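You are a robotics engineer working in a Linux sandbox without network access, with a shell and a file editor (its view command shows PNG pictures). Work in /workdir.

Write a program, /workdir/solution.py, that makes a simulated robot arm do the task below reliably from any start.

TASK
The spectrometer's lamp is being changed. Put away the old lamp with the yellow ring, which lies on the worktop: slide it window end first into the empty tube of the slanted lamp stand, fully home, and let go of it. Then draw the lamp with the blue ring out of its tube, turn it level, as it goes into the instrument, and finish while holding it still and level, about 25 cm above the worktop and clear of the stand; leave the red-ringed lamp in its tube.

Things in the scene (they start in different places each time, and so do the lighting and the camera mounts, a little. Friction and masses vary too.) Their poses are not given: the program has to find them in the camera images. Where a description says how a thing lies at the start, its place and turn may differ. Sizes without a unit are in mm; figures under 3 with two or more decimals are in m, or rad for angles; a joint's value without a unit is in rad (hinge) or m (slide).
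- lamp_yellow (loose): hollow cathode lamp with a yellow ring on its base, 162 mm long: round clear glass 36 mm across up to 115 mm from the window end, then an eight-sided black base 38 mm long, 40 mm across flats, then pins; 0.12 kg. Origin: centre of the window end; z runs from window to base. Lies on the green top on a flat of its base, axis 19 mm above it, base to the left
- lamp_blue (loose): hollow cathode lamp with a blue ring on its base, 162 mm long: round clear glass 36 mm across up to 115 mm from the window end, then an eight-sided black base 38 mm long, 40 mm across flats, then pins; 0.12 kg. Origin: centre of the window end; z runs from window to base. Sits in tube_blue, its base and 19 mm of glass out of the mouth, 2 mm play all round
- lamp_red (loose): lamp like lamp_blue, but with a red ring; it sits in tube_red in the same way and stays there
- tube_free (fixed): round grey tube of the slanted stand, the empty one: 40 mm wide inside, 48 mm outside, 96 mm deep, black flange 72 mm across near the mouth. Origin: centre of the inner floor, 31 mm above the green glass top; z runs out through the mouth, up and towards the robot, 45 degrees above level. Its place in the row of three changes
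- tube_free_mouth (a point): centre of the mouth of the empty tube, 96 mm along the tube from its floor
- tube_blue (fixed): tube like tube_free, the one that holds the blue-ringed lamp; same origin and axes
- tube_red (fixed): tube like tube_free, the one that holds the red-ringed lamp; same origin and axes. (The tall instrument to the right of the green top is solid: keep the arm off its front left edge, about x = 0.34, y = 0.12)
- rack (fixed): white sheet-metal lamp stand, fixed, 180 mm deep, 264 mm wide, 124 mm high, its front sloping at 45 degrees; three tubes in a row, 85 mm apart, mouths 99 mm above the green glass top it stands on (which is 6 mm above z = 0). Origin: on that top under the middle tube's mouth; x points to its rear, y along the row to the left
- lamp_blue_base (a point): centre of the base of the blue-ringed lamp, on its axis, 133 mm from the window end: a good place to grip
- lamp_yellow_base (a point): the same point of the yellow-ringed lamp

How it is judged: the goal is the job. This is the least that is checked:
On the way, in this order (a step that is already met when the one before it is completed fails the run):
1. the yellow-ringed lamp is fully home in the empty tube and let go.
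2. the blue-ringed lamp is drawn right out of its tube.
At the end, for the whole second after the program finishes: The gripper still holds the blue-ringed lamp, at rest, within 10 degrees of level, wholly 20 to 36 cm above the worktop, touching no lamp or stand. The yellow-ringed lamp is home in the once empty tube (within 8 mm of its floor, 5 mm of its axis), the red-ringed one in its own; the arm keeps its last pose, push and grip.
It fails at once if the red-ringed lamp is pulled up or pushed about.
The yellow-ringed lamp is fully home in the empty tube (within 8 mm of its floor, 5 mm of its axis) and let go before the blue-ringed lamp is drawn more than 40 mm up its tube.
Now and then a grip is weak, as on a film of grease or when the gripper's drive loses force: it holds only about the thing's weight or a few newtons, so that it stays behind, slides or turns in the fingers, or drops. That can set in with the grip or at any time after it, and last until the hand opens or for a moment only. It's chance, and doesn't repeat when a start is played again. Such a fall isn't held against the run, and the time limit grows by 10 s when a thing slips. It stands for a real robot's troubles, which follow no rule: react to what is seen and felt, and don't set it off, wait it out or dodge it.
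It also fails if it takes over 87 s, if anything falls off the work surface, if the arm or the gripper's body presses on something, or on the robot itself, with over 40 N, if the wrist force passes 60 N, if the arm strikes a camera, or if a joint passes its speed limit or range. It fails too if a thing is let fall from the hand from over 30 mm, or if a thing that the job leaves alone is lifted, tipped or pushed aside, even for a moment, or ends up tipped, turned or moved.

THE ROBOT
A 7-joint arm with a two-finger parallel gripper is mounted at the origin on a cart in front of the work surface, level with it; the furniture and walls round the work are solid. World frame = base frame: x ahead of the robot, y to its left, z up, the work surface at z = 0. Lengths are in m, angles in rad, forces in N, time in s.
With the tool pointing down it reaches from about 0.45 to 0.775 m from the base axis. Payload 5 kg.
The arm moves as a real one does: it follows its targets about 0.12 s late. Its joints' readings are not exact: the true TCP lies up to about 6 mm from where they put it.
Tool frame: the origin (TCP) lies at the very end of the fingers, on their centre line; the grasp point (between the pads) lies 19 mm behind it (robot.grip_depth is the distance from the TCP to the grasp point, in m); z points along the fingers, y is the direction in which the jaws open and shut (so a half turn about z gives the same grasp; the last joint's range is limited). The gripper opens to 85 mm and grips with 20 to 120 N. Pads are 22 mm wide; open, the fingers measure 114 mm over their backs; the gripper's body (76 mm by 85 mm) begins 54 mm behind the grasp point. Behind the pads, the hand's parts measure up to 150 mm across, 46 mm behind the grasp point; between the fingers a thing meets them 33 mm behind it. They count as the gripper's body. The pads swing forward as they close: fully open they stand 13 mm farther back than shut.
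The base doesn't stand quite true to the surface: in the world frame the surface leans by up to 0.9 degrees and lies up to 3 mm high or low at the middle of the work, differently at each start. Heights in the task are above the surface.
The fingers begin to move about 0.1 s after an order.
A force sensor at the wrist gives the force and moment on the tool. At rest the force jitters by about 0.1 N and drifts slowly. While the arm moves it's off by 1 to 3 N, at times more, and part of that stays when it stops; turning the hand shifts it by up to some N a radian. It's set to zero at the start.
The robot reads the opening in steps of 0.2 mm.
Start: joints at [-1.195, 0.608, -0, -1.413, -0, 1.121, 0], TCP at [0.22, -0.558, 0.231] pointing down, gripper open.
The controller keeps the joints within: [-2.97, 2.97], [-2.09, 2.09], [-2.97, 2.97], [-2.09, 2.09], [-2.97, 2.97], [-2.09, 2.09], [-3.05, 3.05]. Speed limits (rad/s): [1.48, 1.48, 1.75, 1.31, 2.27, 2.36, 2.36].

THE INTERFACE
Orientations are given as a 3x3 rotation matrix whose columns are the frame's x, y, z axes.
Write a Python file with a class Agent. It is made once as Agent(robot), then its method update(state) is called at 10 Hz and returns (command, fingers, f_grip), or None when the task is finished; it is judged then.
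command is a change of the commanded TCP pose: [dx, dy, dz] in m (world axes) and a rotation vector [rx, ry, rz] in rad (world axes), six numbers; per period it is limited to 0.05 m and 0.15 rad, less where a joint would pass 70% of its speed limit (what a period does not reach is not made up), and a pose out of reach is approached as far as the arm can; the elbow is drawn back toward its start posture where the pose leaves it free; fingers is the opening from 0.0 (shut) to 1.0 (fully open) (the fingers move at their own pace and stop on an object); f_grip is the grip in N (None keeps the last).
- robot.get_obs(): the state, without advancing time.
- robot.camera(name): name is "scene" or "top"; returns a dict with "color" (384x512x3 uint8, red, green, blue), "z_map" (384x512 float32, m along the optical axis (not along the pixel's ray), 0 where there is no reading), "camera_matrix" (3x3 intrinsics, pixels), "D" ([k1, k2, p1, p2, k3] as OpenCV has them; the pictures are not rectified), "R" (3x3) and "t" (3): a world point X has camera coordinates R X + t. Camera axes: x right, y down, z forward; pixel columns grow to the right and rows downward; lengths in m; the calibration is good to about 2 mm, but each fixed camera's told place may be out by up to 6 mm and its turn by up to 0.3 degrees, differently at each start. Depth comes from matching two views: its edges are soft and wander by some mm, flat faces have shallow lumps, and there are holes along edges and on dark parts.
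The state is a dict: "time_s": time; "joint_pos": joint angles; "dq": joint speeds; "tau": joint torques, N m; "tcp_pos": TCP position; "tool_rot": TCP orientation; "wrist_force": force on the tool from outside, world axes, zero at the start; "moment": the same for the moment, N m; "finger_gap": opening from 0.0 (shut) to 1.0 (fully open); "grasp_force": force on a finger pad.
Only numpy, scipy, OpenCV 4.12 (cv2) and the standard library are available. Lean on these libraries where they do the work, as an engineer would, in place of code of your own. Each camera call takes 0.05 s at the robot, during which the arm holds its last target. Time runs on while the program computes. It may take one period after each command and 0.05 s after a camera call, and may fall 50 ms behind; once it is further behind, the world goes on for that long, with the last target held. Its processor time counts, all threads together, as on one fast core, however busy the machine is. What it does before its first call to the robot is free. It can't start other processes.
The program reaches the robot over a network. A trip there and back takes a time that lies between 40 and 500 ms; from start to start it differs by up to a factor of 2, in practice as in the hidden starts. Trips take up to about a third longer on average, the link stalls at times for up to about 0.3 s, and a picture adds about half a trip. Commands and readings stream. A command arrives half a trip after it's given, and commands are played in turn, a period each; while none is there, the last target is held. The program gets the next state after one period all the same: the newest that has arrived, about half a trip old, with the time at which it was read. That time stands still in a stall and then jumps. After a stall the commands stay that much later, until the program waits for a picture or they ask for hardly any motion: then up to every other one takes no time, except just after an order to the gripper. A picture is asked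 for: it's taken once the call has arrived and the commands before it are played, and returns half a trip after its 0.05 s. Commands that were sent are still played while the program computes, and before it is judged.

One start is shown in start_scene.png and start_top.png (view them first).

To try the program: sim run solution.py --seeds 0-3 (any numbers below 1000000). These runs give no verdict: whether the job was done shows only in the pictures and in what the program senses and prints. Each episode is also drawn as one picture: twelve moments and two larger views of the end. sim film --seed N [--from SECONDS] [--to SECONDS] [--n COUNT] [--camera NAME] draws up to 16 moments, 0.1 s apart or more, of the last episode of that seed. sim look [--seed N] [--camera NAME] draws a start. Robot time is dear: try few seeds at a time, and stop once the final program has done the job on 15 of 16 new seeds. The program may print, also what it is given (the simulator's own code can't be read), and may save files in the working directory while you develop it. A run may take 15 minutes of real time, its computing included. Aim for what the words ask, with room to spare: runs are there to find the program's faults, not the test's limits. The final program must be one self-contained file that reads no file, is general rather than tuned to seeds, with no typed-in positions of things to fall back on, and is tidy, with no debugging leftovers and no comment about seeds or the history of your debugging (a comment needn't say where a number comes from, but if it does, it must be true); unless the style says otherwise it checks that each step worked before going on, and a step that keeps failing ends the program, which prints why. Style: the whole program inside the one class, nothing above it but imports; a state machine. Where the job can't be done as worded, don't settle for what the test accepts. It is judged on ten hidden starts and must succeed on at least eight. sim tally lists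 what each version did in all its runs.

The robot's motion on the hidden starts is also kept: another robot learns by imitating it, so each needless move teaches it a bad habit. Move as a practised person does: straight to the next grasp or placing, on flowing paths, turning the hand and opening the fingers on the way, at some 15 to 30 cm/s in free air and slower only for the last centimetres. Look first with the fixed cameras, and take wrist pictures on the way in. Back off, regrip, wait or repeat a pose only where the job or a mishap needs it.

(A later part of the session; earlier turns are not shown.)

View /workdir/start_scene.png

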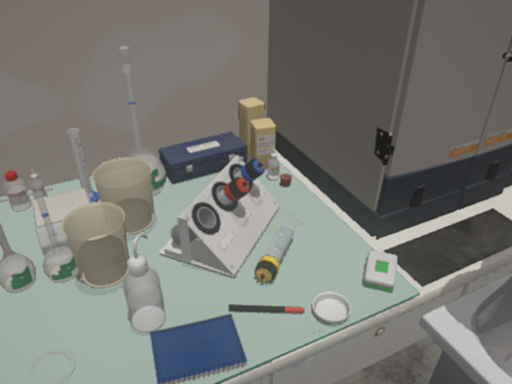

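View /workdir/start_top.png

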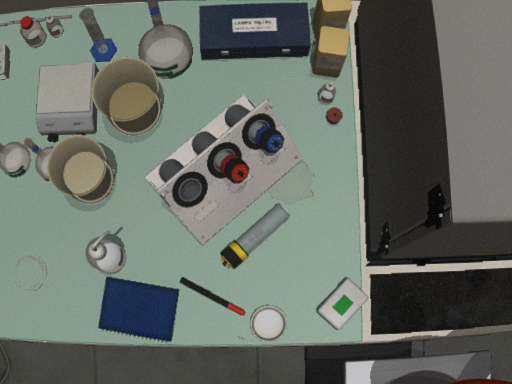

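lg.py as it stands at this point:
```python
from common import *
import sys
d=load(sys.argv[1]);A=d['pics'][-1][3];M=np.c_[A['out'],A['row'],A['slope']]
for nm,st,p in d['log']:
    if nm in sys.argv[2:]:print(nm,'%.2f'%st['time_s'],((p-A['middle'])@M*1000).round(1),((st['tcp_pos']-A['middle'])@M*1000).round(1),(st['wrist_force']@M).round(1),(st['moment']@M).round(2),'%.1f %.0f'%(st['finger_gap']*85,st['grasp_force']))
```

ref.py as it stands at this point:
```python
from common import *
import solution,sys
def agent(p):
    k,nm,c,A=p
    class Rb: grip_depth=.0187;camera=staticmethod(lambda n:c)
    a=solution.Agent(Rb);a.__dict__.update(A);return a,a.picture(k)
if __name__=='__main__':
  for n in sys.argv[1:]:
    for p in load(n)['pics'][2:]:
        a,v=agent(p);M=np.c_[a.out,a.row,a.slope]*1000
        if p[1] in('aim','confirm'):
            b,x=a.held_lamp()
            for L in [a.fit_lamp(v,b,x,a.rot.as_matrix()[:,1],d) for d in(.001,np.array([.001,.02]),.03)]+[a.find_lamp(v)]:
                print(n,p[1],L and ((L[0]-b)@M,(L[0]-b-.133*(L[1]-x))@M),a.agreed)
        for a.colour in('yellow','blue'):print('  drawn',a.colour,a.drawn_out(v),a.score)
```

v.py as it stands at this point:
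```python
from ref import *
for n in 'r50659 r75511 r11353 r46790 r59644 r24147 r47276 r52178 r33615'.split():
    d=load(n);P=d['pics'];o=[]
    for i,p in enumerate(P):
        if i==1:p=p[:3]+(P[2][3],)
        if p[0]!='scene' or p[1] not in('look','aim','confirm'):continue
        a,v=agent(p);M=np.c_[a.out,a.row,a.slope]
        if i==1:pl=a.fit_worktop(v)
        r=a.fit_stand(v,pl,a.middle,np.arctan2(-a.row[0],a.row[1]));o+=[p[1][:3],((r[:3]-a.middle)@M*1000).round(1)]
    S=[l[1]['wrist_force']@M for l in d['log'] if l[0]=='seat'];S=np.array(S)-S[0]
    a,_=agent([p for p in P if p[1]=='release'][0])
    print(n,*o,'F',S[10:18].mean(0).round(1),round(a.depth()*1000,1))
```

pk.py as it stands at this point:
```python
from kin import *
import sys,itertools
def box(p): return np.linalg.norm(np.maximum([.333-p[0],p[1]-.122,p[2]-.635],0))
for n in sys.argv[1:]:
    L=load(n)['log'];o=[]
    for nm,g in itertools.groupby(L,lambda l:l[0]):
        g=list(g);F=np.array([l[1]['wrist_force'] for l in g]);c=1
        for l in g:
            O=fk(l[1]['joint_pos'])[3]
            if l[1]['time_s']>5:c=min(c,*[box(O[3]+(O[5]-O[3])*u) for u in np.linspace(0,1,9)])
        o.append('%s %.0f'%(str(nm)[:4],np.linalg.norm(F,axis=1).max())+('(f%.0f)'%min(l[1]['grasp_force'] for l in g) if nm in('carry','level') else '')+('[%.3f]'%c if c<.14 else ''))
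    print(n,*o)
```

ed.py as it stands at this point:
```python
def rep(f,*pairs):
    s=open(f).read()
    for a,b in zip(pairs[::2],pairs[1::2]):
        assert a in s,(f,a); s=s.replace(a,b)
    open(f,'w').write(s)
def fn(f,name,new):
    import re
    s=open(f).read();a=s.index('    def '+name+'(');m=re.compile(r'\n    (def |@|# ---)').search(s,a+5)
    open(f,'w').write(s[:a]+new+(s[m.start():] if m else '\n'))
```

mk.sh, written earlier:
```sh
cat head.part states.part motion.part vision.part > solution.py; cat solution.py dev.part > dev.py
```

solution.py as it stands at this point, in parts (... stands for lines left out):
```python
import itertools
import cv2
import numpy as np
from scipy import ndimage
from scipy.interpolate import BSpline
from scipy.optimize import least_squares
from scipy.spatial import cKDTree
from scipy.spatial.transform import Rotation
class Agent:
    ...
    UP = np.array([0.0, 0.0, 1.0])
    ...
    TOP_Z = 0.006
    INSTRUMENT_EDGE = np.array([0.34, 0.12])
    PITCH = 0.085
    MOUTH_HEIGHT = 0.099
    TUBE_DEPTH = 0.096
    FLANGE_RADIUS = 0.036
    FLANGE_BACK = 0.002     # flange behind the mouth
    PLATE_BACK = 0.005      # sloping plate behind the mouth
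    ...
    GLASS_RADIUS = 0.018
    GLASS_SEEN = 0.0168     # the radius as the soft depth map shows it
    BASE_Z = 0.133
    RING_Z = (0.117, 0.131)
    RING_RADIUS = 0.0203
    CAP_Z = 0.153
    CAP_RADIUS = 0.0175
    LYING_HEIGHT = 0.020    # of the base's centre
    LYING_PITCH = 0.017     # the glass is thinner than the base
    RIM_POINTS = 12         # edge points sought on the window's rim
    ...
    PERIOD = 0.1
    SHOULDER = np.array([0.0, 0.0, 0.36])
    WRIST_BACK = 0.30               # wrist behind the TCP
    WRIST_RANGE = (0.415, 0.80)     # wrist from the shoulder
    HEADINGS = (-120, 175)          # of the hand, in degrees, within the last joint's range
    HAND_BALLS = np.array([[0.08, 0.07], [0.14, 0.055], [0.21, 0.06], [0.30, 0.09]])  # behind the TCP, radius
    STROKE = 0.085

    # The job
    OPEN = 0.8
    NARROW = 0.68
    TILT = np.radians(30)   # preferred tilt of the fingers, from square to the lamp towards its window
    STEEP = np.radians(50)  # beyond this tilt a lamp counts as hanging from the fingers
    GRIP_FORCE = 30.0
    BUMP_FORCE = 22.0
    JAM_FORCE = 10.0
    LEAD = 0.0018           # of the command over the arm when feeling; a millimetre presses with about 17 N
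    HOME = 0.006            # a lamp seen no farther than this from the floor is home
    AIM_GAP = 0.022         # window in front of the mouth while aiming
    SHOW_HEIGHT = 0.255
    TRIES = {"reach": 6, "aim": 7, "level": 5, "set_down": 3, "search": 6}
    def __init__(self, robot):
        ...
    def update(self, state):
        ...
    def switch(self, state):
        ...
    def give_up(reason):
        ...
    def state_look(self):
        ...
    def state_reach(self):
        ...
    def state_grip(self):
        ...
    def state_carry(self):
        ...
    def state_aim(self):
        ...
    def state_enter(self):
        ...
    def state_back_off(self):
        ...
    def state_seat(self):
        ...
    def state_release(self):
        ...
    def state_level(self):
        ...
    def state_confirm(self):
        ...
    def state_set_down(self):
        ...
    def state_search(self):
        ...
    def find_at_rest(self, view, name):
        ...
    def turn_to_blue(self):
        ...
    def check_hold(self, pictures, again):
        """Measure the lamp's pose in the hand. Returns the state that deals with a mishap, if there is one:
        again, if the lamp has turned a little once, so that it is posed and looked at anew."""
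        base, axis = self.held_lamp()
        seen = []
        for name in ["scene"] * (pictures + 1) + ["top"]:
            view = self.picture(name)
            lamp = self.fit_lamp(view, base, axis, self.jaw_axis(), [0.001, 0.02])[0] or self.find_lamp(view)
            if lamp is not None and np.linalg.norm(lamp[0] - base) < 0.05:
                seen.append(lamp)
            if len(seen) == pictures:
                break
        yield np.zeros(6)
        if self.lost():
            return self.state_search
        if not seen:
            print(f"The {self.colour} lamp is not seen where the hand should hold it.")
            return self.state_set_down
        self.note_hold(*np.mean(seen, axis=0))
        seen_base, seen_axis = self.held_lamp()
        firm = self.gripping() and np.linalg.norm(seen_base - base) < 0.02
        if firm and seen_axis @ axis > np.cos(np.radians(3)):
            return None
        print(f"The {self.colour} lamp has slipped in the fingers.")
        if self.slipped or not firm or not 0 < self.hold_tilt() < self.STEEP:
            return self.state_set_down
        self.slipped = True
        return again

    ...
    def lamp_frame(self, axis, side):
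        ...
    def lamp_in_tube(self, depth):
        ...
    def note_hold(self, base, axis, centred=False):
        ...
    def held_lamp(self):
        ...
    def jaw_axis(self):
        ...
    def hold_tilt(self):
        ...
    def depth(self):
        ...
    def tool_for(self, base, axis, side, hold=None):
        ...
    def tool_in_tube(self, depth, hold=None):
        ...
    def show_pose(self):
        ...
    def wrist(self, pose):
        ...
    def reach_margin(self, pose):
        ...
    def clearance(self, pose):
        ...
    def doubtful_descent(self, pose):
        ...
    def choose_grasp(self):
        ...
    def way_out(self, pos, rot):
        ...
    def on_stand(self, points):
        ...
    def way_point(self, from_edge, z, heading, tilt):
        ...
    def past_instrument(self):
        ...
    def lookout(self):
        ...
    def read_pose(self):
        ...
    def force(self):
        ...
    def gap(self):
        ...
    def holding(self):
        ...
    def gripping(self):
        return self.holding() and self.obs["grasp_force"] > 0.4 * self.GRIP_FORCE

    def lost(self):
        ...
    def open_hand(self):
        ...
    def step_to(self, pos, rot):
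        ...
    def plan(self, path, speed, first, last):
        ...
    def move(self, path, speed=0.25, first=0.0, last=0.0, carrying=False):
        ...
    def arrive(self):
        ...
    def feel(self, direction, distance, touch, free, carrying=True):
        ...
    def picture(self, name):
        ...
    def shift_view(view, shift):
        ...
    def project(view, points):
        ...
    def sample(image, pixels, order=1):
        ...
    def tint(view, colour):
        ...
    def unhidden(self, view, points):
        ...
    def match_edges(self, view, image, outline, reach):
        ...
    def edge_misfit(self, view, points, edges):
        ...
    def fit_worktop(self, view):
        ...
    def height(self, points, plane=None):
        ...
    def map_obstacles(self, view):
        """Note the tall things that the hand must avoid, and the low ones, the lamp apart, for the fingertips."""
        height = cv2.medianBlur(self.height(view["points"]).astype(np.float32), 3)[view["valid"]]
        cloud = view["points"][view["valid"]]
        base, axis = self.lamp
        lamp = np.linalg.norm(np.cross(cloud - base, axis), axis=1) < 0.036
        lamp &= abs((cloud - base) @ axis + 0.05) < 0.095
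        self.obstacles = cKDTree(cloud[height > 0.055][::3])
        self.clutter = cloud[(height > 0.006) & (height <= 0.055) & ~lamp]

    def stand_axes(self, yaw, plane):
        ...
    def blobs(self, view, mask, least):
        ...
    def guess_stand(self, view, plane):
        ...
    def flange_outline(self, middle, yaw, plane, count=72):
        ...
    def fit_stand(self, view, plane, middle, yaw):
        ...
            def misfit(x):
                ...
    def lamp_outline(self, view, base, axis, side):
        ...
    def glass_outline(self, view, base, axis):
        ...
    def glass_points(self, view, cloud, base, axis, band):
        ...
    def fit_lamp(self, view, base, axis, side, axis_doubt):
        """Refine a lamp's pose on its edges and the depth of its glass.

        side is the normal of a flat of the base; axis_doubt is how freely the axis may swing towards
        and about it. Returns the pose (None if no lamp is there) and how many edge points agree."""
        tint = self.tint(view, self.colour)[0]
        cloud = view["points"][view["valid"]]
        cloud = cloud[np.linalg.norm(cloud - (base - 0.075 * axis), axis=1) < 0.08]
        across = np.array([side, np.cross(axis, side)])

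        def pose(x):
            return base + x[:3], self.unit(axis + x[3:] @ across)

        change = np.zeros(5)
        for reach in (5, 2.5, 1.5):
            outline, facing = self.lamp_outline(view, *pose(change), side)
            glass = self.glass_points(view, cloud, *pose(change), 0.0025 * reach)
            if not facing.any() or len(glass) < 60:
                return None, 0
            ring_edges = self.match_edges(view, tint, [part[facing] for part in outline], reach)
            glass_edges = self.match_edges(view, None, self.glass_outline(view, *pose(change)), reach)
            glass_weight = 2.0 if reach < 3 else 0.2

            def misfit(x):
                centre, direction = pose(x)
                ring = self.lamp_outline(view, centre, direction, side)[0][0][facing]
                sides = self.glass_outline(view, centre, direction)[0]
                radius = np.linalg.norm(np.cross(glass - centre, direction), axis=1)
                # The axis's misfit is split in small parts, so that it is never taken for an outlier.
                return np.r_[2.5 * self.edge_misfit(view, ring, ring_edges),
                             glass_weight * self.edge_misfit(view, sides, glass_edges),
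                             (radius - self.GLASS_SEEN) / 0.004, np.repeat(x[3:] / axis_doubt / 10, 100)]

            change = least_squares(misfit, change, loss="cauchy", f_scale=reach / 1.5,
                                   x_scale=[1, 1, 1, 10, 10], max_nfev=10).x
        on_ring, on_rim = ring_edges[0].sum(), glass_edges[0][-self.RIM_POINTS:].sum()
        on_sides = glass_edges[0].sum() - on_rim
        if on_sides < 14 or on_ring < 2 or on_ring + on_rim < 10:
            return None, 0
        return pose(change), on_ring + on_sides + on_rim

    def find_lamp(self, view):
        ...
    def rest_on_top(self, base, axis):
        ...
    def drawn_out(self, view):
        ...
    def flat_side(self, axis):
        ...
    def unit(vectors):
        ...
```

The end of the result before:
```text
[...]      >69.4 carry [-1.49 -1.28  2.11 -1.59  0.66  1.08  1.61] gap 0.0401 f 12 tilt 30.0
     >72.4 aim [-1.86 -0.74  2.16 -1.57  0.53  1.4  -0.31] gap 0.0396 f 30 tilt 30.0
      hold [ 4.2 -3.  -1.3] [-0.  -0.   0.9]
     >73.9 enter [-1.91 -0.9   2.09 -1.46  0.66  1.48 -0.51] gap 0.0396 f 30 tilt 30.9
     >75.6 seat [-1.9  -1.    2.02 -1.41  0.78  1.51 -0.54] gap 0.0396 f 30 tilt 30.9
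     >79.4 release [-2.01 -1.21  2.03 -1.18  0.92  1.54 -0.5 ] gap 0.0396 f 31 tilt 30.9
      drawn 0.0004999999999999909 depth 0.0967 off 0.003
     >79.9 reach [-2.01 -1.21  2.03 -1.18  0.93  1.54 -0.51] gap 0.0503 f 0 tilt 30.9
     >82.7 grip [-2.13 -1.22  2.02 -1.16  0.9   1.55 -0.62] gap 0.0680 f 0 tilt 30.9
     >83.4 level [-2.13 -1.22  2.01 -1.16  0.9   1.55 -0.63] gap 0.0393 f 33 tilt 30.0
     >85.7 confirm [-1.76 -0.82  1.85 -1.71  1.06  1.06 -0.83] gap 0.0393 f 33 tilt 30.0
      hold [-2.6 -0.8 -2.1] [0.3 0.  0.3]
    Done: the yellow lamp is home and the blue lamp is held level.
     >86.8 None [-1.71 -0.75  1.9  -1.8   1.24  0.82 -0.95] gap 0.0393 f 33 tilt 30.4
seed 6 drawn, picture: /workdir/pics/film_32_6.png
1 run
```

```bash
cd /workdir; cp data/r75511.pkl data/rinj6.pkl; cp data/r12431.pkl data/rinj2.pkl; sim film --seed 6 --from 30 --to 54 --n 16; python3 lg.py rinj6 grip carry | awk '$2>30.9 && $2<32.8';  cat > v.py <<'E'
from ref import *
import time
ims=[]
for n in('rinj2','rinj6'):
  for p in load(n)['pics'][2:]:
    if p[1]=='search':
        a,v=agent(p);t=time.time();L=a.find_lamp(v);print(n,p[0],L and np.r_[L].round(3),L and round(a.height(L[0]),3),np.r_[a.held_lamp()].round(3),round(time.time()-t,2))
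        if L and L[1][2]>.9:
            u,w=a.project(v,L[0][None])[0].astype(int);ims.append(cv2.resize(v['color'][w-50:w+70,u-60:u+60,::-1],None,fx=3,fy=3))
cv2.imwrite('pics/z.png',np.hstack(ims[:5]))
E
OMP_NUM_THREADS=1 python3 v.py; ls -t pics | head -3
```

View /workdir/pics/z.png

```text
picture: /workdir/pics/part_1_6.png
grip 31.02 [  78.6   58.1 -198.4] [  78.9   58.2 -198.3] [ 0.   0.1 -1.8] [-0.54  0.37  0.49] 68.0 0
grip 31.15 [  78.6   58.1 -198.4] [  78.7   58.1 -198.3] [ 0.2  0.1 -1.9] [-0.54  0.36  0.49] 68.0 0
grip 31.25 [  78.6   58.1 -198.4] [  78.6   58.  -198.4] [ 0.2  0.5 -1.8] [-0.54  0.37  0.48] 68.0 0
grip 31.32 [  78.6   58.1 -198.4] [  78.6   58.  -198.3] [ 0.2  0.4 -1.8] [-0.54  0.37  0.47] 68.0 0
grip 31.44 [  78.6   58.1 -198.4] [  78.6   58.  -198.4] [ 0.3  0.5 -1.8] [-0.54  0.37  0.48] 68.0 0
grip 31.55 [  78.6   58.1 -198.4] [  78.6   58.1 -198.3] [ 0.   0.4 -1.9] [-0.54  0.37  0.49] 58.7 0
grip 31.64 [  78.6   58.1 -198.4] [  78.6   58.1 -198.4] [-0.1  1.4 -1.6] [-0.55  0.35  0.56] 45.1 0
carry 31.74 [  81.1   58.1 -195.9] [  78.7   58.  -198.2] [4.1 0.7 1.4] [-0.15  0.14  0.02] 39.7 31
carry 31.85 [  87.    58.1 -190. ] [  78.7   58.  -198.2] [4.2 0.7 1.4] [-0.15  0.11  0.  ] 39.7 31
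carry 31.93 [  96.3   57.9 -180.6] [  78.7   58.  -198.2] [4.3 0.8 1.4] [-0.14  0.12  0.  ] 39.7 31
carry 32.01 [ 109.    57.5 -167.5] [  78.7   58.  -198.2] [4.4 0.7 1.4] [-0.14  0.12 -0.  ] 39.7 31
carry 32.15 [ 124.8   56.3 -150.7] [  78.9   57.9 -198.2] [-1.   0.1 -2.9] [-0.63  0.43  0.56] 39.7 30
carry 32.24 [ 141.4   54.2 -132.3] [  80.3   58.1 -196.8] [-1.7  0.  -3.8] [-0.74  0.52  0.7 ] 39.7 31
carry 32.35 [ 157.3   51.  -113.5] [  85.2   58.1 -191.9] [-1.2 -0.1 -3.4] [-0.75  0.54  0.7 ] 39.7 31
carry 32.43 [169.7  47.3 -97.7] [  91.6   58.1 -185.3] [-1.6  0.5 -4. ] [-0.76  0.53  0.71] 39.7 31
carry 32.53 [178.7  43.6 -85.4] [ 102.3   57.9 -174.2] [-2.   0.1 -4.2] [-0.75  0.55  0.69] 39.7 31
carry 32.65 [185.4  39.8 -75.2] [ 118.2   57.7 -156.1] [-2.2  0.5 -3.7] [-0.74  0.57  0.62] 39.7 30
carry 32.72 [190.6  36.  -66.6] [ 126.9   58.8 -142.8] [-2.   1.1 -3.6] [-0.68  0.48  0.68] 39.7 31
carry 32.77 [194.5  32.3 -59.2] [ 134.2   59.9 -130.1] [-1.7  1.4 -3.9] [-0.69  0.51  0.66] 39.7 31
rinj2 scene [ 0.265  0.246  0.025 -0.576  0.817  0.026] 0.02 [ 0.365  0.301  0.235 -0.833 -0.156  0.53 ] 0.28
rinj2 scene [ 0.265  0.246  0.025 -0.574  0.819  0.026] 0.02 [ 0.365  0.301  0.235 -0.833 -0.156  0.53 ] 0.25
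rinj2 scene [ 0.367  0.304  0.14  -0.03   0.012  0.999] 0.135 [ 0.365  0.298  0.138 -0.    -0.     1.   ] 0.23
rinj2 scene [ 0.366  0.297  0.14  -0.043 -0.03   0.999] 0.134 [ 0.365  0.298  0.138 -0.    -0.     1.   ] 0.24
rinj2 scene [ 0.366  0.301  0.141 -0.045 -0.006  0.999] 0.135 [ 0.365  0.298  0.138 -0.    -0.     1.   ] 0.23
rinj6 scene [ 0.323  0.289  0.015  0.334 -0.642 -0.69 ] 0.005 [ 0.344  0.354  0.022 -0.458  0.889  0.022] 0.22
rinj6 scene None None [ 0.344  0.354  0.022 -0.458  0.889  0.022] 0.17
rinj6 top [ 0.308  0.301  0.03  -0.925  0.379  0.024] 0.02 [ 0.344  0.354  0.022 -0.458  0.889  0.022] 0.24
rinj6 top [ 0.307  0.302  0.03  -0.924  0.381  0.024] 0.02 [ 0.344  0.354  0.022 -0.458  0.889  0.022] 0.24
rinj6 scene [ 0.326  0.333  0.145 -0.005 -0.002  1.   ] 0.135 [ 0.323  0.332  0.144 -0.    -0.     1.   ] 0.4
rinj6 scene [0.327 0.334 0.145 0.003 0.003 1.   ] 0.135 [ 0.323  0.332  0.144 -0.    -0.     1.   ] 0.4
rinj6 scene None None [ 0.344  0.354  0.029 -0.458  0.889  0.022] 0.01
rinj6 top [ 0.35   0.352  0.03  -0.449  0.893  0.022] 0.02 [ 0.344  0.354  0.029 -0.458  0.889  0.022] 0.13
rinj6 top [ 0.351  0.351  0.03  -0.443  0.896  0.022] 0.02 [ 0.344  0.354  0.029 -0.458  0.889  0.022] 0.31
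z.png
part_1_6.png
film_32_6.png
```

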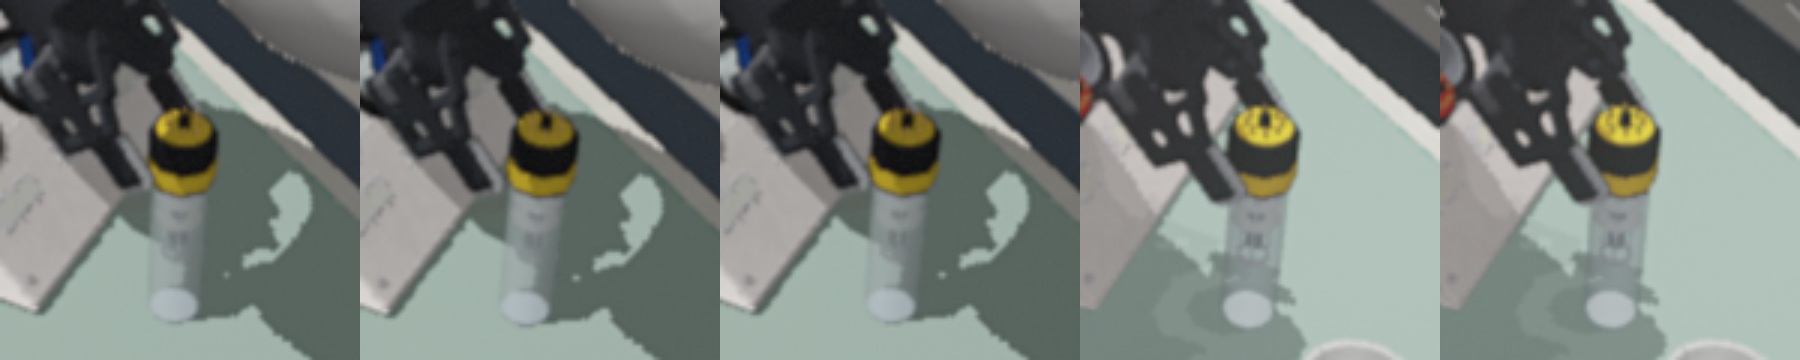

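View /workdir/pics/part_1_6.png

```bash
cd /workdir; python3 pk.py rinj6 rinj2; python3 lg.py rinj6 reach grip carry | awk '$2>43 && $2<54 && NR%3==0'
```

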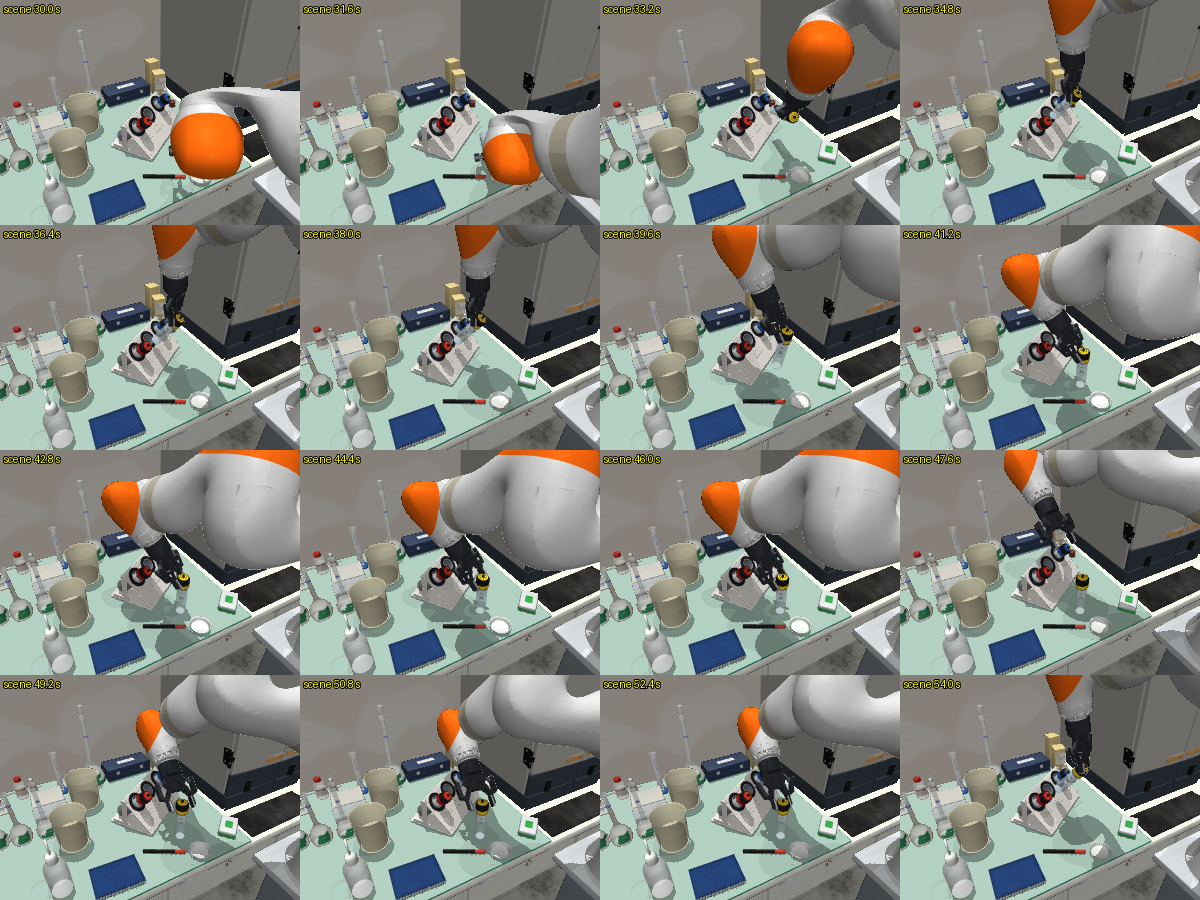

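```text
rinj6 look 0 reac 3 grip 1 carr 7(f0) aim 5 set_ 6 sear 1 reac 3 grip 2 carr 5(f30) aim 5 set_ 10 sear 34 reac 6[0.135] grip 4 carr 5(f9) aim 6 set_ 5 sear 35 reac 3 grip 2 carr 5(f12) aim 5 ente 5 seat 13 rele 30 reac 6 grip 5 leve 6(f33) conf 5[0.140] None 4[0.140]
rinj2 look 0 reac 5 grip 1 carr 6(f16) sear 2 reac 13 grip 20 carr 6(f28) aim 3 set_ 4 sear 30 reac 2 grip 2 carr 4(f12) aim 3 ente 3 seat 3 rele 19 reac 3 grip 2 leve 3(f33) conf 3[0.139] None 2[0.139]
reach 46.03 [136.2  86.2 -94.4] [ 134.6   86.3 -105.4] [ 4.4  0.7 -2.2] [-0.08 -0.56 -0.14] 68.0 0
reach 46.34 [143.3  83.9 -43.7] [ 134.8   86.3 -104.2] [ 4.4  0.6 -3.1] [-0.09 -0.58 -0.14] 68.0 0
reach 46.61 [150.2  70.6  16.6] [137.8  86.1 -82.8] [ 4.4  1.  -3.7] [-0.1  -0.56 -0.14] 68.0 0
reach 46.91 [149.5  48.3  31.8] [145.1  82.  -25.2] [ 3.9  0.8 -2.8] [-0.1  -0.56 -0.15] 68.0 0
reach 47.21 [145.7  31.7  16.8] [149.6  66.6  19.7] [ 4.6  1.6 -1.4] [ 0.01 -0.61 -0.22] 68.0 0
reach 47.52 [142.7  45.  -31.7] [147.6  44.6  24.4] [ 3.6  2.  -1.2] [ 0.18 -0.63 -0.32] 68.0 0
reach 47.81 [141.9  73.7 -80.3] [144.1  35.2   3.3] [3.2 0.2 0.2] [ 0.32 -0.62 -0.41] 68.0 0
reach 47.93 [141.9  84.9 -96.9] [142.8  39.6 -15.3] [3.  0.4 0.2] [ 0.36 -0.59 -0.44] 68.0 0
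reach 48.41 [ 141.9   89.6 -103.5] [141.4  70.3 -74.8] [3.1 0.8 1.2] [ 0.38 -0.56 -0.47] 68.0 0
reach 48.68 [ 141.9   89.6 -103.5] [141.4  84.1 -95.5] [ 3.4  1.5 -0.8] [ 0.39 -0.57 -0.47] 68.0 0
reach 48.99 [ 141.9   89.6 -103.5] [ 141.4   91.9 -106.9] [ 3.3  1.9 -0.7] [ 0.39 -0.57 -0.47] 68.0 0
reach 49.33 [ 141.9   89.6 -103.5] [ 141.3   92.6 -107.9] [ 3.4  1.5 -0.3] [ 0.38 -0.57 -0.47] 68.0 0
reach 49.63 [ 141.9   89.6 -103.5] [ 141.3   92.6 -107.9] [ 3.3  1.6 -0.3] [ 0.39 -0.56 -0.48] 68.0 0
reach 49.90 [ 141.9   89.6 -103.5] [ 141.3   92.6 -107.9] [ 3.4  1.7 -0.4] [ 0.38 -0.57 -0.47] 68.0 0
reach 50.23 [ 141.9   89.6 -103.5] [ 141.3   92.5 -107.9] [ 3.3  1.5 -0.4] [ 0.39 -0.56 -0.48] 68.0 0
reach 50.53 [ 141.9   89.6 -103.5] [ 141.3   92.6 -107.9] [ 3.3  1.6 -0.3] [ 0.39 -0.56 -0.48] 68.0 0
grip 50.82 [ 141.9   89.6 -103.5] [ 141.7   90.4 -104.7] [ 3.3  1.6 -0.3] [ 0.4  -0.54 -0.49] 68.0 0
grip 51.13 [ 141.9   89.6 -103.5] [ 141.9   89.6 -103.5] [ 3.1  1.6 -0.3] [ 0.4  -0.56 -0.48] 68.0 0
grip 51.43 [ 141.9   89.6 -103.5] [ 141.9   89.5 -103.5] [ 3.1  1.6 -0.6] [ 0.4  -0.55 -0.49] 64.6 0
carry 51.65 [ 144.2   89.6 -101.2] [ 141.9   89.6 -103.5] [4.3 1.1 0.9] [ 0.39 -0.35 -0.41] 39.1 35
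carry 52.03 [171.6  85.8 -73.4] [ 141.9   89.6 -103.5] [ 3.2  1.4 -0.4] [ 0.43 -0.52 -0.49] 39.6 10
carry 52.34 [198.8  68.3 -43.4] [ 142.8   89.5 -102.6] [ 2.3  1.5 -1.8] [ 0.52 -0.66 -0.57] 39.6 10
carry 52.61 [209.   48.7 -29.9] [159.3  88.1 -86. ] [ 2.3  1.9 -2.7] [ 0.53 -0.72 -0.6 ] 38.8 36
carry 52.89 [211.1  29.  -21.5] [189.6  76.2 -53.8] [ 3.   1.8 -0.7] [ 0.4  -0.67 -0.52] 38.8 36
carry 53.24 [196.8   9.4 -13.3] [206.9  53.5 -32.8] [ 2.4  1.4 -2. ] [ 0.24 -0.58 -0.38] 38.8 36
carry 53.53 [157.6   0.3  -9.4] [211.   34.4 -24. ] [ 3.7  1.7 -2.9] [ 0.1  -0.41 -0.26] 38.8 36
```

```bash
cd /workdir; python3 - <<'E'
from ed import *
rep('head.part','GRIP_FORCE = 30.0','GRIP_FORCE = 60.0','    STEEP = np.radians(50)  # beyond this tilt a lamp counts as hanging from the fingers\n','    STEEP = np.radians(50)  # beyond this tilt a lamp is set down upright\n    HANGING = np.radians(65)  # beyond this tilt it must be gripped afresh\n')
rep('motion.part','0.4 * self.GRIP_FORCE','0.3 * self.GRIP_FORCE')
rep('vision.part','''        height = cv2.medianBlur(self.height(view["points"]).astype(np.float32), 3)[view["valid"]]
''','''        height = (self.height(view["points"]) * view["valid"]).astype(np.float32)
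        height = cv2.medianBlur(height, 3)[view["valid"]]
''','''        if on_sides < 14 or on_ring < 2 or on_ring + on_rim < 10:
''','''        if on_sides < 14 or on_ring < 2 or on_ring + on_rim < 10 or self.height(pose(change)[0]) < 0.008:
''')
rep('states.part','''should hold it.")
            return self.state_set_down
''','''should hold it.")
            return self.state_set_down if self.obs["grasp_force"] > 0.5 else self.state_search
''','''        if self.slipped or not firm or not 0 < self.hold_tilt() < self.STEEP:
''','''        next_pose = self.show_pose() if self.colour == "blue" else self.tool_in_tube(-self.AIM_GAP)
        if self.slipped or not firm or not 0 < self.hold_tilt() < self.HANGING or self.reach_margin(next_pose) < 0:
''')
E
sh mk.sh; OMP_NUM_THREADS=1 python3 off.py s{0..7} | awk 'NR%2{print $1,$2}' && sim run dev.py --seeds 0-1 && sim run dev.py --seeds 12-13; awk 'length>120' solution.py; sed -n 1,600p solution.py | head -c 17000
```

```text
s0 17.4
s1 17.4
s2 17.1
s3 17.7
s4 18.0
s5 17.0
s6 17.6
s7 17.4
seed 0: ran (27.15 s, 0.53 s of it while the program computed)
  peaks (forces smoothed over 0.04 s; joint_speed as a share of its limit): {'wrist_N': 27.23, 'joint_speed': 0.57}
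  printed:
    r28399
     >1.4 reach [-1.2   0.61 -0.   -1.41  0.    1.12  0.  ] gap 0.0850 f 0 
     >8.1 grip [-1.42 -1.26  2.14 -1.61  0.64  0.93  1.55] gap 0.0680 f 0 
     >8.8 carry [-1.42 -1.26  2.13 -1.61  0.64  0.93  1.55] gap 0.0389 f 59 tilt 30.0
     >11.7 aim [-1.92 -0.79  2.19 -1.48  0.58  1.42 -0.25] gap 0.0389 f 60 tilt 30.0
      hold [ 7.  -2.3 -2.4] [-0.  -0.  -0.1]
     >13.2 enter [-1.96 -0.95  2.11 -1.35  0.72  1.53 -0.41] gap 0.0389 f 60 tilt 29.9
     >15.2 seat [-1.97 -1.07  2.03 -1.27  0.83  1.58 -0.44] gap 0.0389 f 60 tilt 29.9
     >17.9 release [-2.09 -1.26  2.04 -1.01  0.96  1.61 -0.38] gap 0.0389 f 61 tilt 29.9
      drawn -0.0010000000000000078 depth 0.0929 off 0.0023
     >18.5 reach [-2.09 -1.26  2.03 -1.02  0.97  1.62 -0.38] gap 0.0652 f 0 tilt 29.9
     >21.4 grip [-1.97 -1.27  2.02 -0.99  1.    1.63 -0.26] gap 0.0680 f 0 tilt 29.9
     >22.1 level [-1.97 -1.27  2.01 -0.98  1.01  1.64 -0.26] gap 0.0391 f 42 tilt 30.0
     >24.3 confirm [-1.47 -0.89  1.77 -1.71  0.98  1.19 -0.47] gap 0.0388 f 60 tilt 30.0
      hold [ 1.6 -2.4 -2.7] [ 0.6 -0.   0.6]
    Done: the yellow lamp is home and the blue lamp is held level.
     >25.5 None [-1.24 -0.75  1.71 -2.    1.16  0.73 -0.64] gap 0.0388 f 60 tilt 30.8
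seed 1: ran (29.17 s, 0.44 s of it while the program computed)
  peaks (forces smoothed over 0.04 s; joint_speed as a share of its limit): {'wrist_N': 21.09, 'joint_speed': 0.59}
  printed:
    r23910
     >1.5 reach [-1.19  0.61 -0.   -1.41  0.    1.12 -0.  ] gap 0.0850 f 0 
     >7.9 grip [-1.84 -0.86  2.43 -2.04  0.75  0.53  0.56] gap 0.0680 f 0 
     >8.6 carry [-1.84 -0.86  2.43 -2.04  0.76  0.53  0.55] gap 0.0389 f 59 tilt 10.0
     >11.2 aim [-1.89 -0.89  2.25 -1.34  0.51  1.74 -0.26] gap 0.0388 f 60 tilt 10.0
      hold [-5.3 -0.9  0.9] [-0.  -0.   0.2]
     >13.1 enter [-1.94 -1.09  2.19 -1.11  0.62  1.89 -0.4 ] gap 0.0388 f 60 tilt 10.2
     >14.9 seat [-1.94 -1.16  2.13 -1.06  0.69  1.91 -0.41] gap 0.0388 f 60 tilt 10.2
     >19.2 release [-2.09 -1.36  2.17 -0.7   0.81  1.97 -0.29] gap 0.0388 f 61 tilt 10.2
      drawn 0.0009999999999999905 depth 0.0973 off 0.0009
     >19.8 reach [-2.09 -1.36  2.17 -0.7   0.81  1.97 -0.29] gap 0.0508 f 0 tilt 10.2
     >23.2 grip [-2.14 -1.24  2.03 -1.09  0.88  1.55 -0.68] gap 0.0680 f 0 tilt 10.2
     >23.9 level [-2.13 -1.25  2.02 -1.09  0.9   1.56 -0.69] gap 0.0388 f 61 tilt 30.0
     >26.2 confirm [-1.87 -0.88  1.89 -1.58  1.05  1.18 -0.91] gap 0.0388 f 61 tilt 30.0
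      hold [-4.2 -2.1 -4.6] [-0.3 -0.  -0.3]
    Done: the yellow lamp is home and the blue lamp is held level.
     >27.5 None [-1.83 -0.81  1.96 -1.69  1.29  0.9  -1.08] gap 0.0388 f 61 tilt 29.6
seed 0 drawn, picture: /workdir/pics/film_34_0.png
seed 1 drawn, picture: /workdir/pics/film_34_1.png
2 run
seed 12: ran (29.62 s, 0.37 s of it while the program computed)
  peaks (forces smoothed over 0.04 s; joint_speed as a share of its limit): {'wrist_N': 20.22, 'joint_speed': 0.47}
  printed:
    r57963
     >1.4 reach [-1.2   0.61  0.   -1.41  0.    1.12 -0.  ] gap 0.0850 f 0 
     >8.2 grip [-1.4  -1.26  2.15 -1.61  0.6   0.89  1.54] gap 0.0680 f 0 
     >9.1 carry [-1.4  -1.27  2.14 -1.61  0.61  0.89  1.53] gap 0.0388 f 60 tilt 30.0
     >11.8 aim [-1.77 -0.76  2.19 -1.51  0.55  1.36 -0.05] gap 0.0388 f 60 tilt 30.0
      hold [ 4.6 -1.1 -1.3] [-0.  -0.   0.8]
     >13.9 enter [-1.86 -0.97  2.09 -1.32  0.73  1.54 -0.34] gap 0.0388 f 60 tilt 30.8
     >15.9 seat [-1.87 -1.07  2.02 -1.26  0.84  1.57 -0.37] gap 0.0388 f 60 tilt 30.8
     >19.3 release [-2.   -1.27  2.02 -1.    0.98  1.6  -0.31] gap 0.0388 f 61 tilt 30.8
      drawn -8.673617379884035e-18 depth 0.095 off 0.0011
     >20.0 reach [-1.99 -1.27  2.01 -1.01  0.98  1.61 -0.32] gap 0.0568 f 0 tilt 30.8
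     >23.6 grip [-2.23 -1.27  2.01 -1.01  0.94  1.6  -0.55] gap 0.0680 f 0 tilt 30.8
     >24.3 level [-2.23 -1.27  2.   -1.01  0.95  1.61 -0.55] gap 0.0389 f 40 tilt 30.0
     >26.6 confirm [-1.93 -0.94  1.86 -1.51  1.04  1.21 -0.74] gap 0.0388 f 61 tilt 30.0
      hold [ 0.4 -0.1 -1.8] [0.4 0.  0.4]
    Done: the yellow lamp is home and the blue lamp is held level.
     >27.9 None [-1.87 -0.86  1.93 -1.63  1.25  0.88 -0.88] gap 0.0388 f 61 tilt 30.5
seed 13: ran (29.87 s, 0.46 s of it while the program computed)
  peaks (forces smoothed over 0.04 s; joint_speed as a share of its limit): {'wrist_N': 31.74, 'joint_speed': 0.52}
  printed:
    r64269
     >1.5 reach [-1.19  0.61 -0.   -1.41 -0.    1.12  0.  ] gap 0.0850 f 0 
     >8.4 grip [-1.52 -1.37  2.06 -1.33  0.69  1.18  1.73] gap 0.0680 f 0 
     >9.1 carry [-1.52 -1.37  2.06 -1.33  0.69  1.18  1.72] gap 0.0386 f 61 tilt 30.0
     >12.1 aim [-1.85 -0.86  2.18 -1.34  0.63  1.49 -0.13] gap 0.0386 f 60 tilt 30.0
      hold [ 3.3 -3.1 -1.5] [-0.  -0.   0.5]
     >14.0 enter [-1.92 -1.03  2.11 -1.18  0.77  1.61 -0.33] gap 0.0386 f 60 tilt 30.5
     >15.7 seat [-1.93 -1.12  2.03 -1.12  0.88  1.64 -0.34] gap 0.0386 f 60 tilt 30.5
     >20.1 release [-2.07 -1.34  1.98 -0.8   1.06  1.7  -0.26] gap 0.0386 f 61 tilt 30.5
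      drawn 0.00149999999999999 depth 0.0975 off 0.0031
     >20.7 reach [-2.07 -1.34  1.98 -0.81  1.06  1.7  -0.26] gap 0.0542 f 0 tilt 30.5
     >23.7 grip [-2.16 -1.33  1.97 -0.85  1.02  1.69 -0.4 ] gap 0.0680 f 0 tilt 30.5
     >24.6 level [-2.16 -1.33  1.96 -0.85  1.03  1.69 -0.4 ] gap 0.0386 f 62 tilt 30.0
     >26.8 confirm [-1.76 -0.95  1.8  -1.57  1.04  1.27 -0.69] gap 0.0386 f 61 tilt 30.0
      hold [-2.5  0.5 -1.3] [0.3 0.  0.3]
    Done: the yellow lamp is home and the blue lamp is held level.
     >28.3 None [-1.64 -0.78  1.84 -1.84  1.26  0.83 -0.93] gap 0.0386 f 61 tilt 30.4
seed 12 drawn, picture: /workdir/pics/film_36_12.png
seed 13 drawn, picture: /workdir/pics/film_36_13.png
2 run
                self.lamp = self.lamp_in_tube(self.TUBE_DEPTH - drawn) if self.in_tube else self.find_at_rest(view, name)
import itertools

import cv2
import numpy as np
from scipy import ndimage
from scipy.interpolate import BSpline
from scipy.optimize import least_squares
from scipy.spatial import cKDTree
from scipy.spatial.transform import Rotation


class Agent:
    """Puts the yellow lamp into the empty tube, then draws the blue lamp and holds it level.

    A state machine. Each state is a generator method named state_*, which yields one motion
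    command a period and returns the next state, or None at the end. Without a mishap:

        look -> reach -> grip -> carry -> aim -> enter -> seat -> release     (yellow lamp)
             -> reach -> grip -> level -> confirm                             (blue lamp)

    A lamp that lands on the tube's rim leads to back_off, one that has turned too far in the fingers
    to set_down, and one that is lost to search.
    """

    UP = np.array([0.0, 0.0, 1.0])

    # The bench and the stand
    TOP_Z = 0.006
    INSTRUMENT_EDGE = np.array([0.34, 0.12])
    PITCH = 0.085
    MOUTH_HEIGHT = 0.099
    TUBE_DEPTH = 0.096
    FLANGE_RADIUS = 0.036
    FLANGE_BACK = 0.002     # flange behind the mouth
    PLATE_BACK = 0.005      # sloping plate behind the mouth

    # A lamp; z is measured from the window end
    GLASS_RADIUS = 0.018
    GLASS_SEEN = 0.0168     # the radius as the soft depth map shows it
    BASE_Z = 0.133
    RING_Z = (0.117, 0.131)
    RING_RADIUS = 0.0203
    CAP_Z = 0.153
    CAP_RADIUS = 0.0175
    LYING_HEIGHT = 0.020    # of the base's centre
    LYING_PITCH = 0.017     # the glass is thinner than the base
    RIM_POINTS = 12         # edge points sought on the window's rim

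    # The robot
    PERIOD = 0.1
    SHOULDER = np.array([0.0, 0.0, 0.36])
    WRIST_BACK = 0.30               # wrist behind the TCP
    WRIST_RANGE = (0.415, 0.80)     # wrist from the shoulder
    HEADINGS = (-120, 175)          # of the hand, in degrees, within the last joint's range
    HAND_BALLS = np.array([[0.08, 0.07], [0.14, 0.055], [0.21, 0.06], [0.30, 0.09]])  # behind the TCP, radius
    STROKE = 0.085

    # The job
    OPEN = 0.8
    NARROW = 0.68
    TILT = np.radians(30)   # preferred tilt of the fingers, from square to the lamp towards its window
    STEEP = np.radians(50)  # beyond this tilt a lamp is set down upright
    HANGING = np.radians(65)  # beyond this tilt it must be gripped afresh
    GRIP_FORCE = 60.0
    BUMP_FORCE = 22.0
    JAM_FORCE = 10.0
    LEAD = 0.0018           # of the command over the arm when feeling; a millimetre presses with about 17 N
    HOME = 0.006            # a lamp seen no farther than this from the floor is home
    AIM_GAP = 0.022         # window in front of the mouth while aiming
    SHOW_HEIGHT = 0.255
    TRIES = {"reach": 6, "aim": 7, "level": 5, "set_down": 3, "search": 6}

    def __init__(self, robot):
        self.robot = robot
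        self.obs = None
        self.pos = self.rot = None          # commanded TCP pose
        self.fingers = 1.0
        self.rays = {}
        self.camera_shift = {}
        self.worktop = self.obstacles = self.clutter = None
        self.middle = self.out = self.row = self.slope = None
        self.mouths = {}                    # for each lamp, the mouth of its tube
        self.colour = "yellow"              # the lamp being handled
        self.lamp = None                    # its pose before it is gripped
        self.in_tube = False
        self.hold = None                    # its pose in the tool frame once gripped
        self.slipped = False                # whether it has turned in this grip
        self.free_place = None              # where the yellow lamp lay
        self.arm_offset = 0.0               # how far the arm and the cameras disagree along the row
        self.tare = np.zeros(3)
        self.visits = dict.fromkeys(self.TRIES, 0)
        self.running = self.state_look()

    def update(self, state):
        self.obs = state
        if self.pos is None:
            self.pos, self.rot = self.read_pose()
        while self.running is not None:
            try:
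                return next(self.running), self.fingers, self.GRIP_FORCE
            except StopIteration as ended:
                self.switch(ended.value)
        return None

    def switch(self, state):
        name = state and state.__name__.removeprefix("state_")
        if name in self.visits:
            self.visits[name] += 1
            if self.visits[name] > self.TRIES[name]:
                state = self.give_up(f"'{name}' keeps failing with the {self.colour} lamp")
        self.running = state and state()

    @staticmethod
    def give_up(reason):
        print(f"Stopping: {reason}.")

    # ------------------------------------------------------------------ states

    def state_look(self):
        """Find the stand and the yellow lamp, and bring the two cameras into one frame."""
        views = {name: self.picture(name) for name in ("top", "scene")}
        planes = {name: self.fit_worktop(view) for name, view in views.items()}
        guess = self.guess_stand(views["top"], planes["top"])
        if guess is None:
            return self.give_up("the stand with the red and the blue lamp is not in sight")
        pose, (blue, red), poses = np.r_[guess[0], guess[1]], guess[2:], {}
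        for name, view in views.items():
            middle = pose[:3] + (self.MOUTH_HEIGHT - self.height(pose[:3], planes[name])) * self.UP
            pose = poses[name] = self.fit_stand(view, planes[name], middle, pose[3])
            if pose is None:
                return self.give_up(f"the stand's tubes can't be made out by the {name} camera")

        # The cameras are averaged, but the top's height is better known than either of them sees it.
        pose = (poses["top"] + poses["scene"]) / 2
        self.middle = np.r_[pose[:2], 0.3 * pose[2] + 0.7 * (self.TOP_Z + self.MOUTH_HEIGHT)]
        lean = (planes["top"][:2] + planes["scene"][:2]) / 2
        self.worktop = np.r_[lean, self.middle[2] - self.MOUTH_HEIGHT - lean @ self.middle[:2]]
        self.out, self.row, self.slope = self.stand_axes(pose[3], self.worktop)
        self.mouths = {"yellow": self.middle - (blue + red) * self.PITCH * self.row,
                       "blue": self.middle + blue * self.PITCH * self.row}
        for name, view in views.items():
            self.camera_shift[name] = self.middle - poses[name][:3]
            self.shift_view(view, self.camera_shift[name])

        self.lamp = self.free_place = self.find_lamp(views["top"]) or self.find_lamp(views["scene"])
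        if self.lamp is None:
            return self.give_up("the yellow lamp is not in sight")
        self.map_obstacles(views["top"])
        yield np.zeros(6)
        return self.state_reach

    def state_reach(self):
        """Bring the open fingers round the lamp's base, by feel where something may lie under their tips."""
        grasp = self.choose_grasp()
        if grasp is None:
            return self.give_up(f"the {self.colour} lamp lies where the hand can't get at it")
        pos, rot = grasp
        by_feel = 0.0 if self.in_tube else self.doubtful_descent(grasp)
        path = [(pos + by_feel * self.UP, rot)]
        if self.pos[1] < self.INSTRUMENT_EDGE[1]:
            path = self.past_instrument() + self.way_out(*path[0]) + path
        elif np.linalg.norm(pos - self.pos) > 0.02 or (rot * self.rot.inv()).magnitude() > 0.3:
            path = self.way_out(self.pos, self.rot) + self.way_out(*path[0])[::-1] + path
        self.fingers = self.NARROW if by_feel else self.OPEN
        trouble = yield from self.move(path, speed=0.19 if self.in_tube else 0.25, last=0.015)
        if trouble:
            print(f"Bumped into something on the way to the {self.colour} lamp.")
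            return self.state_search
        if not (yield from self.arrive()):
            return self.give_up(f"the arm does not get to the {self.colour} lamp")
        self.tare = self.force()
        if by_feel and (yield from self.feel(-self.UP, by_feel, touch=4.0, free=0.0, carrying=False)):
            yield from self.move([(self.pos + 0.003 * self.UP, rot)])   # the pads swing forward as they close
        return self.state_grip

    def state_grip(self):
        """Close on the base's flats."""
        self.fingers, self.slipped = 0.0, False
        deadline = self.obs["time_s"] + 2.5
        while self.obs["time_s"] < deadline and self.gap() > 0.03 and not (self.gripping() and self.gap() < 0.0405):
            yield np.zeros(6)
        if not self.gripping():
            print(f"No firm grip on the {self.colour} lamp.")
            return self.state_search
        self.note_hold(*self.lamp, centred=not self.in_tube)
        if self.colour == "blue":
            return self.state_level
        return self.state_seat if self.in_tube else self.state_carry

    def state_carry(self):
        """Lift the yellow lamp and bring its window in front of the empty tube."""
        pos, rot = self.tool_in_tube(-self.AIM_GAP)
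        lifted = self.pos + max(0.15 - self.height(self.pos), 0.08) * self.UP
        trouble = yield from self.move([(lifted, self.rot), (pos + 0.075 * self.out, rot), (pos, rot)], carrying=True)
        if trouble == "bump":
            return self.give_up("the yellow lamp ran into something on the way to the stand")
        return self.state_search if trouble else self.state_aim

    def state_aim(self):
        """See where the lamp is in the hand, with the camera that has also seen the tube."""
        yield from self.arrive()
        mishap = yield from self.check_hold(pictures=2, again=self.state_back_off)
        return mishap or self.state_enter

    def state_enter(self):
        """Line the lamp up with the tube and feel its window through the mouth."""
        self.tare = self.force()
        self.arm_offset = self.hold[0][1]   # the lamp is truly midway between the jaws
        path = [self.tool_in_tube(depth) for depth in (min(self.depth() / 2, -0.004), -0.004)]
        trouble = ((yield from self.move(path, speed=0.06, carrying=True))
                   or (yield from self.feel(-self.out, 0.0075, touch=5.0, free=0.0045)))
        if trouble == "lost":
            return self.state_search
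        if trouble or not self.gripping():
            print("The yellow lamp does not go into the tube as aimed.")
            return self.state_back_off
        return self.state_seat

    def state_back_off(self):
        """Return to the aiming pose for another look."""
        trouble = yield from self.move([self.tool_in_tube(-self.AIM_GAP)], speed=0.1, carrying=True)
        return self.state_search if trouble == "lost" else self.state_aim

    def state_seat(self):
        """Slide the lamp down until the tube's floor is felt."""
        remaining = self.TUBE_DEPTH - self.depth()
        outcome = yield from self.feel(-self.out, remaining + 0.006, touch=3.0, free=remaining - 0.0035)
        if outcome == "lost":
            return self.state_search
        if self.depth() < self.TUBE_DEPTH - 0.008:
            print("The yellow lamp jams in the tube.")
            return self.state_back_off
        return self.state_release

    def state_release(self):
        """Let go, and see that the yellow lamp is home."""
        yield from self.open_hand()
        drawn = self.drawn_out(self.picture("scene"))
        if drawn is None or drawn > self.HOME:
            return self.state_search
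        return self.turn_to_blue()

    def state_level(self):
        """Draw the blue lamp along its tube, if it is in it, and bring it level above the top."""
        path = []
        if self.in_tube:
            path = [(self.pos + (self.depth() + past) * self.out, self.rot) for past in (0.0, 0.04)]
        elif self.height(self.pos) < 0.2:
            path = [(self.pos + (self.SHOW_HEIGHT - self.height(self.pos)) * self.UP, self.rot)]
        trouble = yield from self.move(path + [self.show_pose()], speed=0.16, first=0.01, carrying=True)
        if trouble == "bump":
            return self.give_up("the blue lamp is stuck")
        self.in_tube = False
        return self.state_search if trouble else self.state_confirm

    def state_confirm(self):
        yield from self.arrive()
        mishap = yield from self.check_hold(pictures=1, again=self.state_level)
        if mishap:
            return mishap
        print("Done: the yellow lamp is home and the blue lamp is held level.")
        return None

    def state_set_down(self):
        """Put the lamp down where the yellow one lay, upright if it hangs, to grip it afresh."""
        base, axis = self.free_place
        if self.hold_tilt() > self.STEEP:
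            base = base + (self.BASE_Z - self.height(base)) * self.UP
            poses = [self.tool_for(base, self.UP, Rotation.from_euler("z", turn, True).apply(-self.row))
                     for turn in (0, -30, -60, -90)]
        else:
            outward = self.unit(base * [1, 1, 0])
            poses = [self.tool_for(base + step * outward, axis, self.flat_side(axis)) for step in (0, 0.015, 0.03)]
        pos, rot = max(poses, key=lambda pose: min(self.reach_margin(pose), self.clearance(pose), 0.015))
        above = np.r_[pos[:2], max(self.pos[2], pos[2] + 0.05)]
        path = [((self.pos + above) / 2 + 0.03 * self.out, self.rot), (above, rot), (pos + 0.012 * self.UP, rot)]
        trouble = yield from self.move(path, speed=0.15, last=0.01, carrying=True)
        if trouble == "bump":
            return self.give_up(f"the {self.colour} lamp ran into something while being set down")
        if not trouble:
            yield from self.arrive()
            self.tare = self.force()
            yield from self.feel(-self.UP, 0.02, touch=3.0, free=0.004)
        return self.state_search

    def state_search(self):
        """Open the hand and find the lamp again, in its tube or elsewhere."""
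        yield from self.open_hand()
        for stepped_aside in (False, True):
            if stepped_aside:
                yield from self.move(self.way_out(self.pos, self.rot) + [self.lookout()], speed=0.2)
                yield from self.arrive()
            for name in ("top", "scene") if stepped_aside else ("scene", "top"):
                view = self.picture(name)
                drawn = self.drawn_out(view)
                self.in_tube = drawn is not None
                if self.in_tube and self.colour == "yellow" and drawn <= self.HOME:
                    return self.turn_to_blue()
                self.lamp = self.lamp_in_tube(self.TUBE_DEPTH - drawn) if self.in_tube else self.find_at_rest(view, name)
                if self.lamp is not None:
                    return self.state_reach
        return self.give_up(f"the {self.colour} lamp is lost from sight")

    def find_at_rest(self, view, name):
        """Find the lamp and watch it until it lies still, since a fallen one may roll on."""
        lamp = self.find_lamp(view)
        for _ in range(6):
            if lamp is None:
                break
            before, lamp = lamp, self.find_lamp(self.picture(name))
            if lamp is not None and np.linalg.norm(lamp[0] - before[0]) < 0.006:
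                return lamp
        return None

    def turn_to_blue(self):
        self.colour, self.in_tube = "blue", True
        self.lamp = self.lamp_in_tube(self.TUBE_DEPTH)
        return self.state_reach

    def check_hold(self, pictures, again):
        """Measure the lamp's pose in the hand. Returns the state that deals with a mishap, if there is one:
        again, if the lamp has turned a little once, so that it is posed and looked at anew."""
        base, axis = self.held_lamp()
        seen = []
        for name in ["scene"] * (pictures + 1) + ["top"]:
            view = self.picture(name)
            lamp = self.fit_lamp(view, base, axis, self.jaw_axis(), [0.001, 0.02])[0] or self.find_lamp(view)
            if lamp is not None and np.linalg.norm(lamp[0] - base) < 0.05:
                seen.append(lamp)
            if len(seen) == pictures:
                break
        yield np.zeros(6)
        if self.lost():
            return self.state_search
        if not seen:
            print(f"The {self.colour} lamp is not seen where the hand should hold it.")
            return self.state_set_down if self.obs["grasp_force"] > 0.5 else self.state_search
        self.note_hold(*np.mean(seen, axis=0))
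        seen_base, seen_axis = self.held_lamp()
        firm = self.gripping() and np.linalg.norm(seen_base - base) < 0.02
        if firm and seen_axis @ axis > np.cos(np.radians(3)):
            return None
        print(f"The {self.colour} lamp has slipped in the fingers.")
        next_pose = self.show_pose() if self.colour == "blue" else self.tool_in_tube(-self.AIM_GAP)
        if self.slipped or not firm or not 0 < self.hold_tilt() < self.HANGING or self.reach_margin(next_pose) < 0:
            return self.state_set_down
        self.slipped = True
        return again

    # ----------------------------------
```

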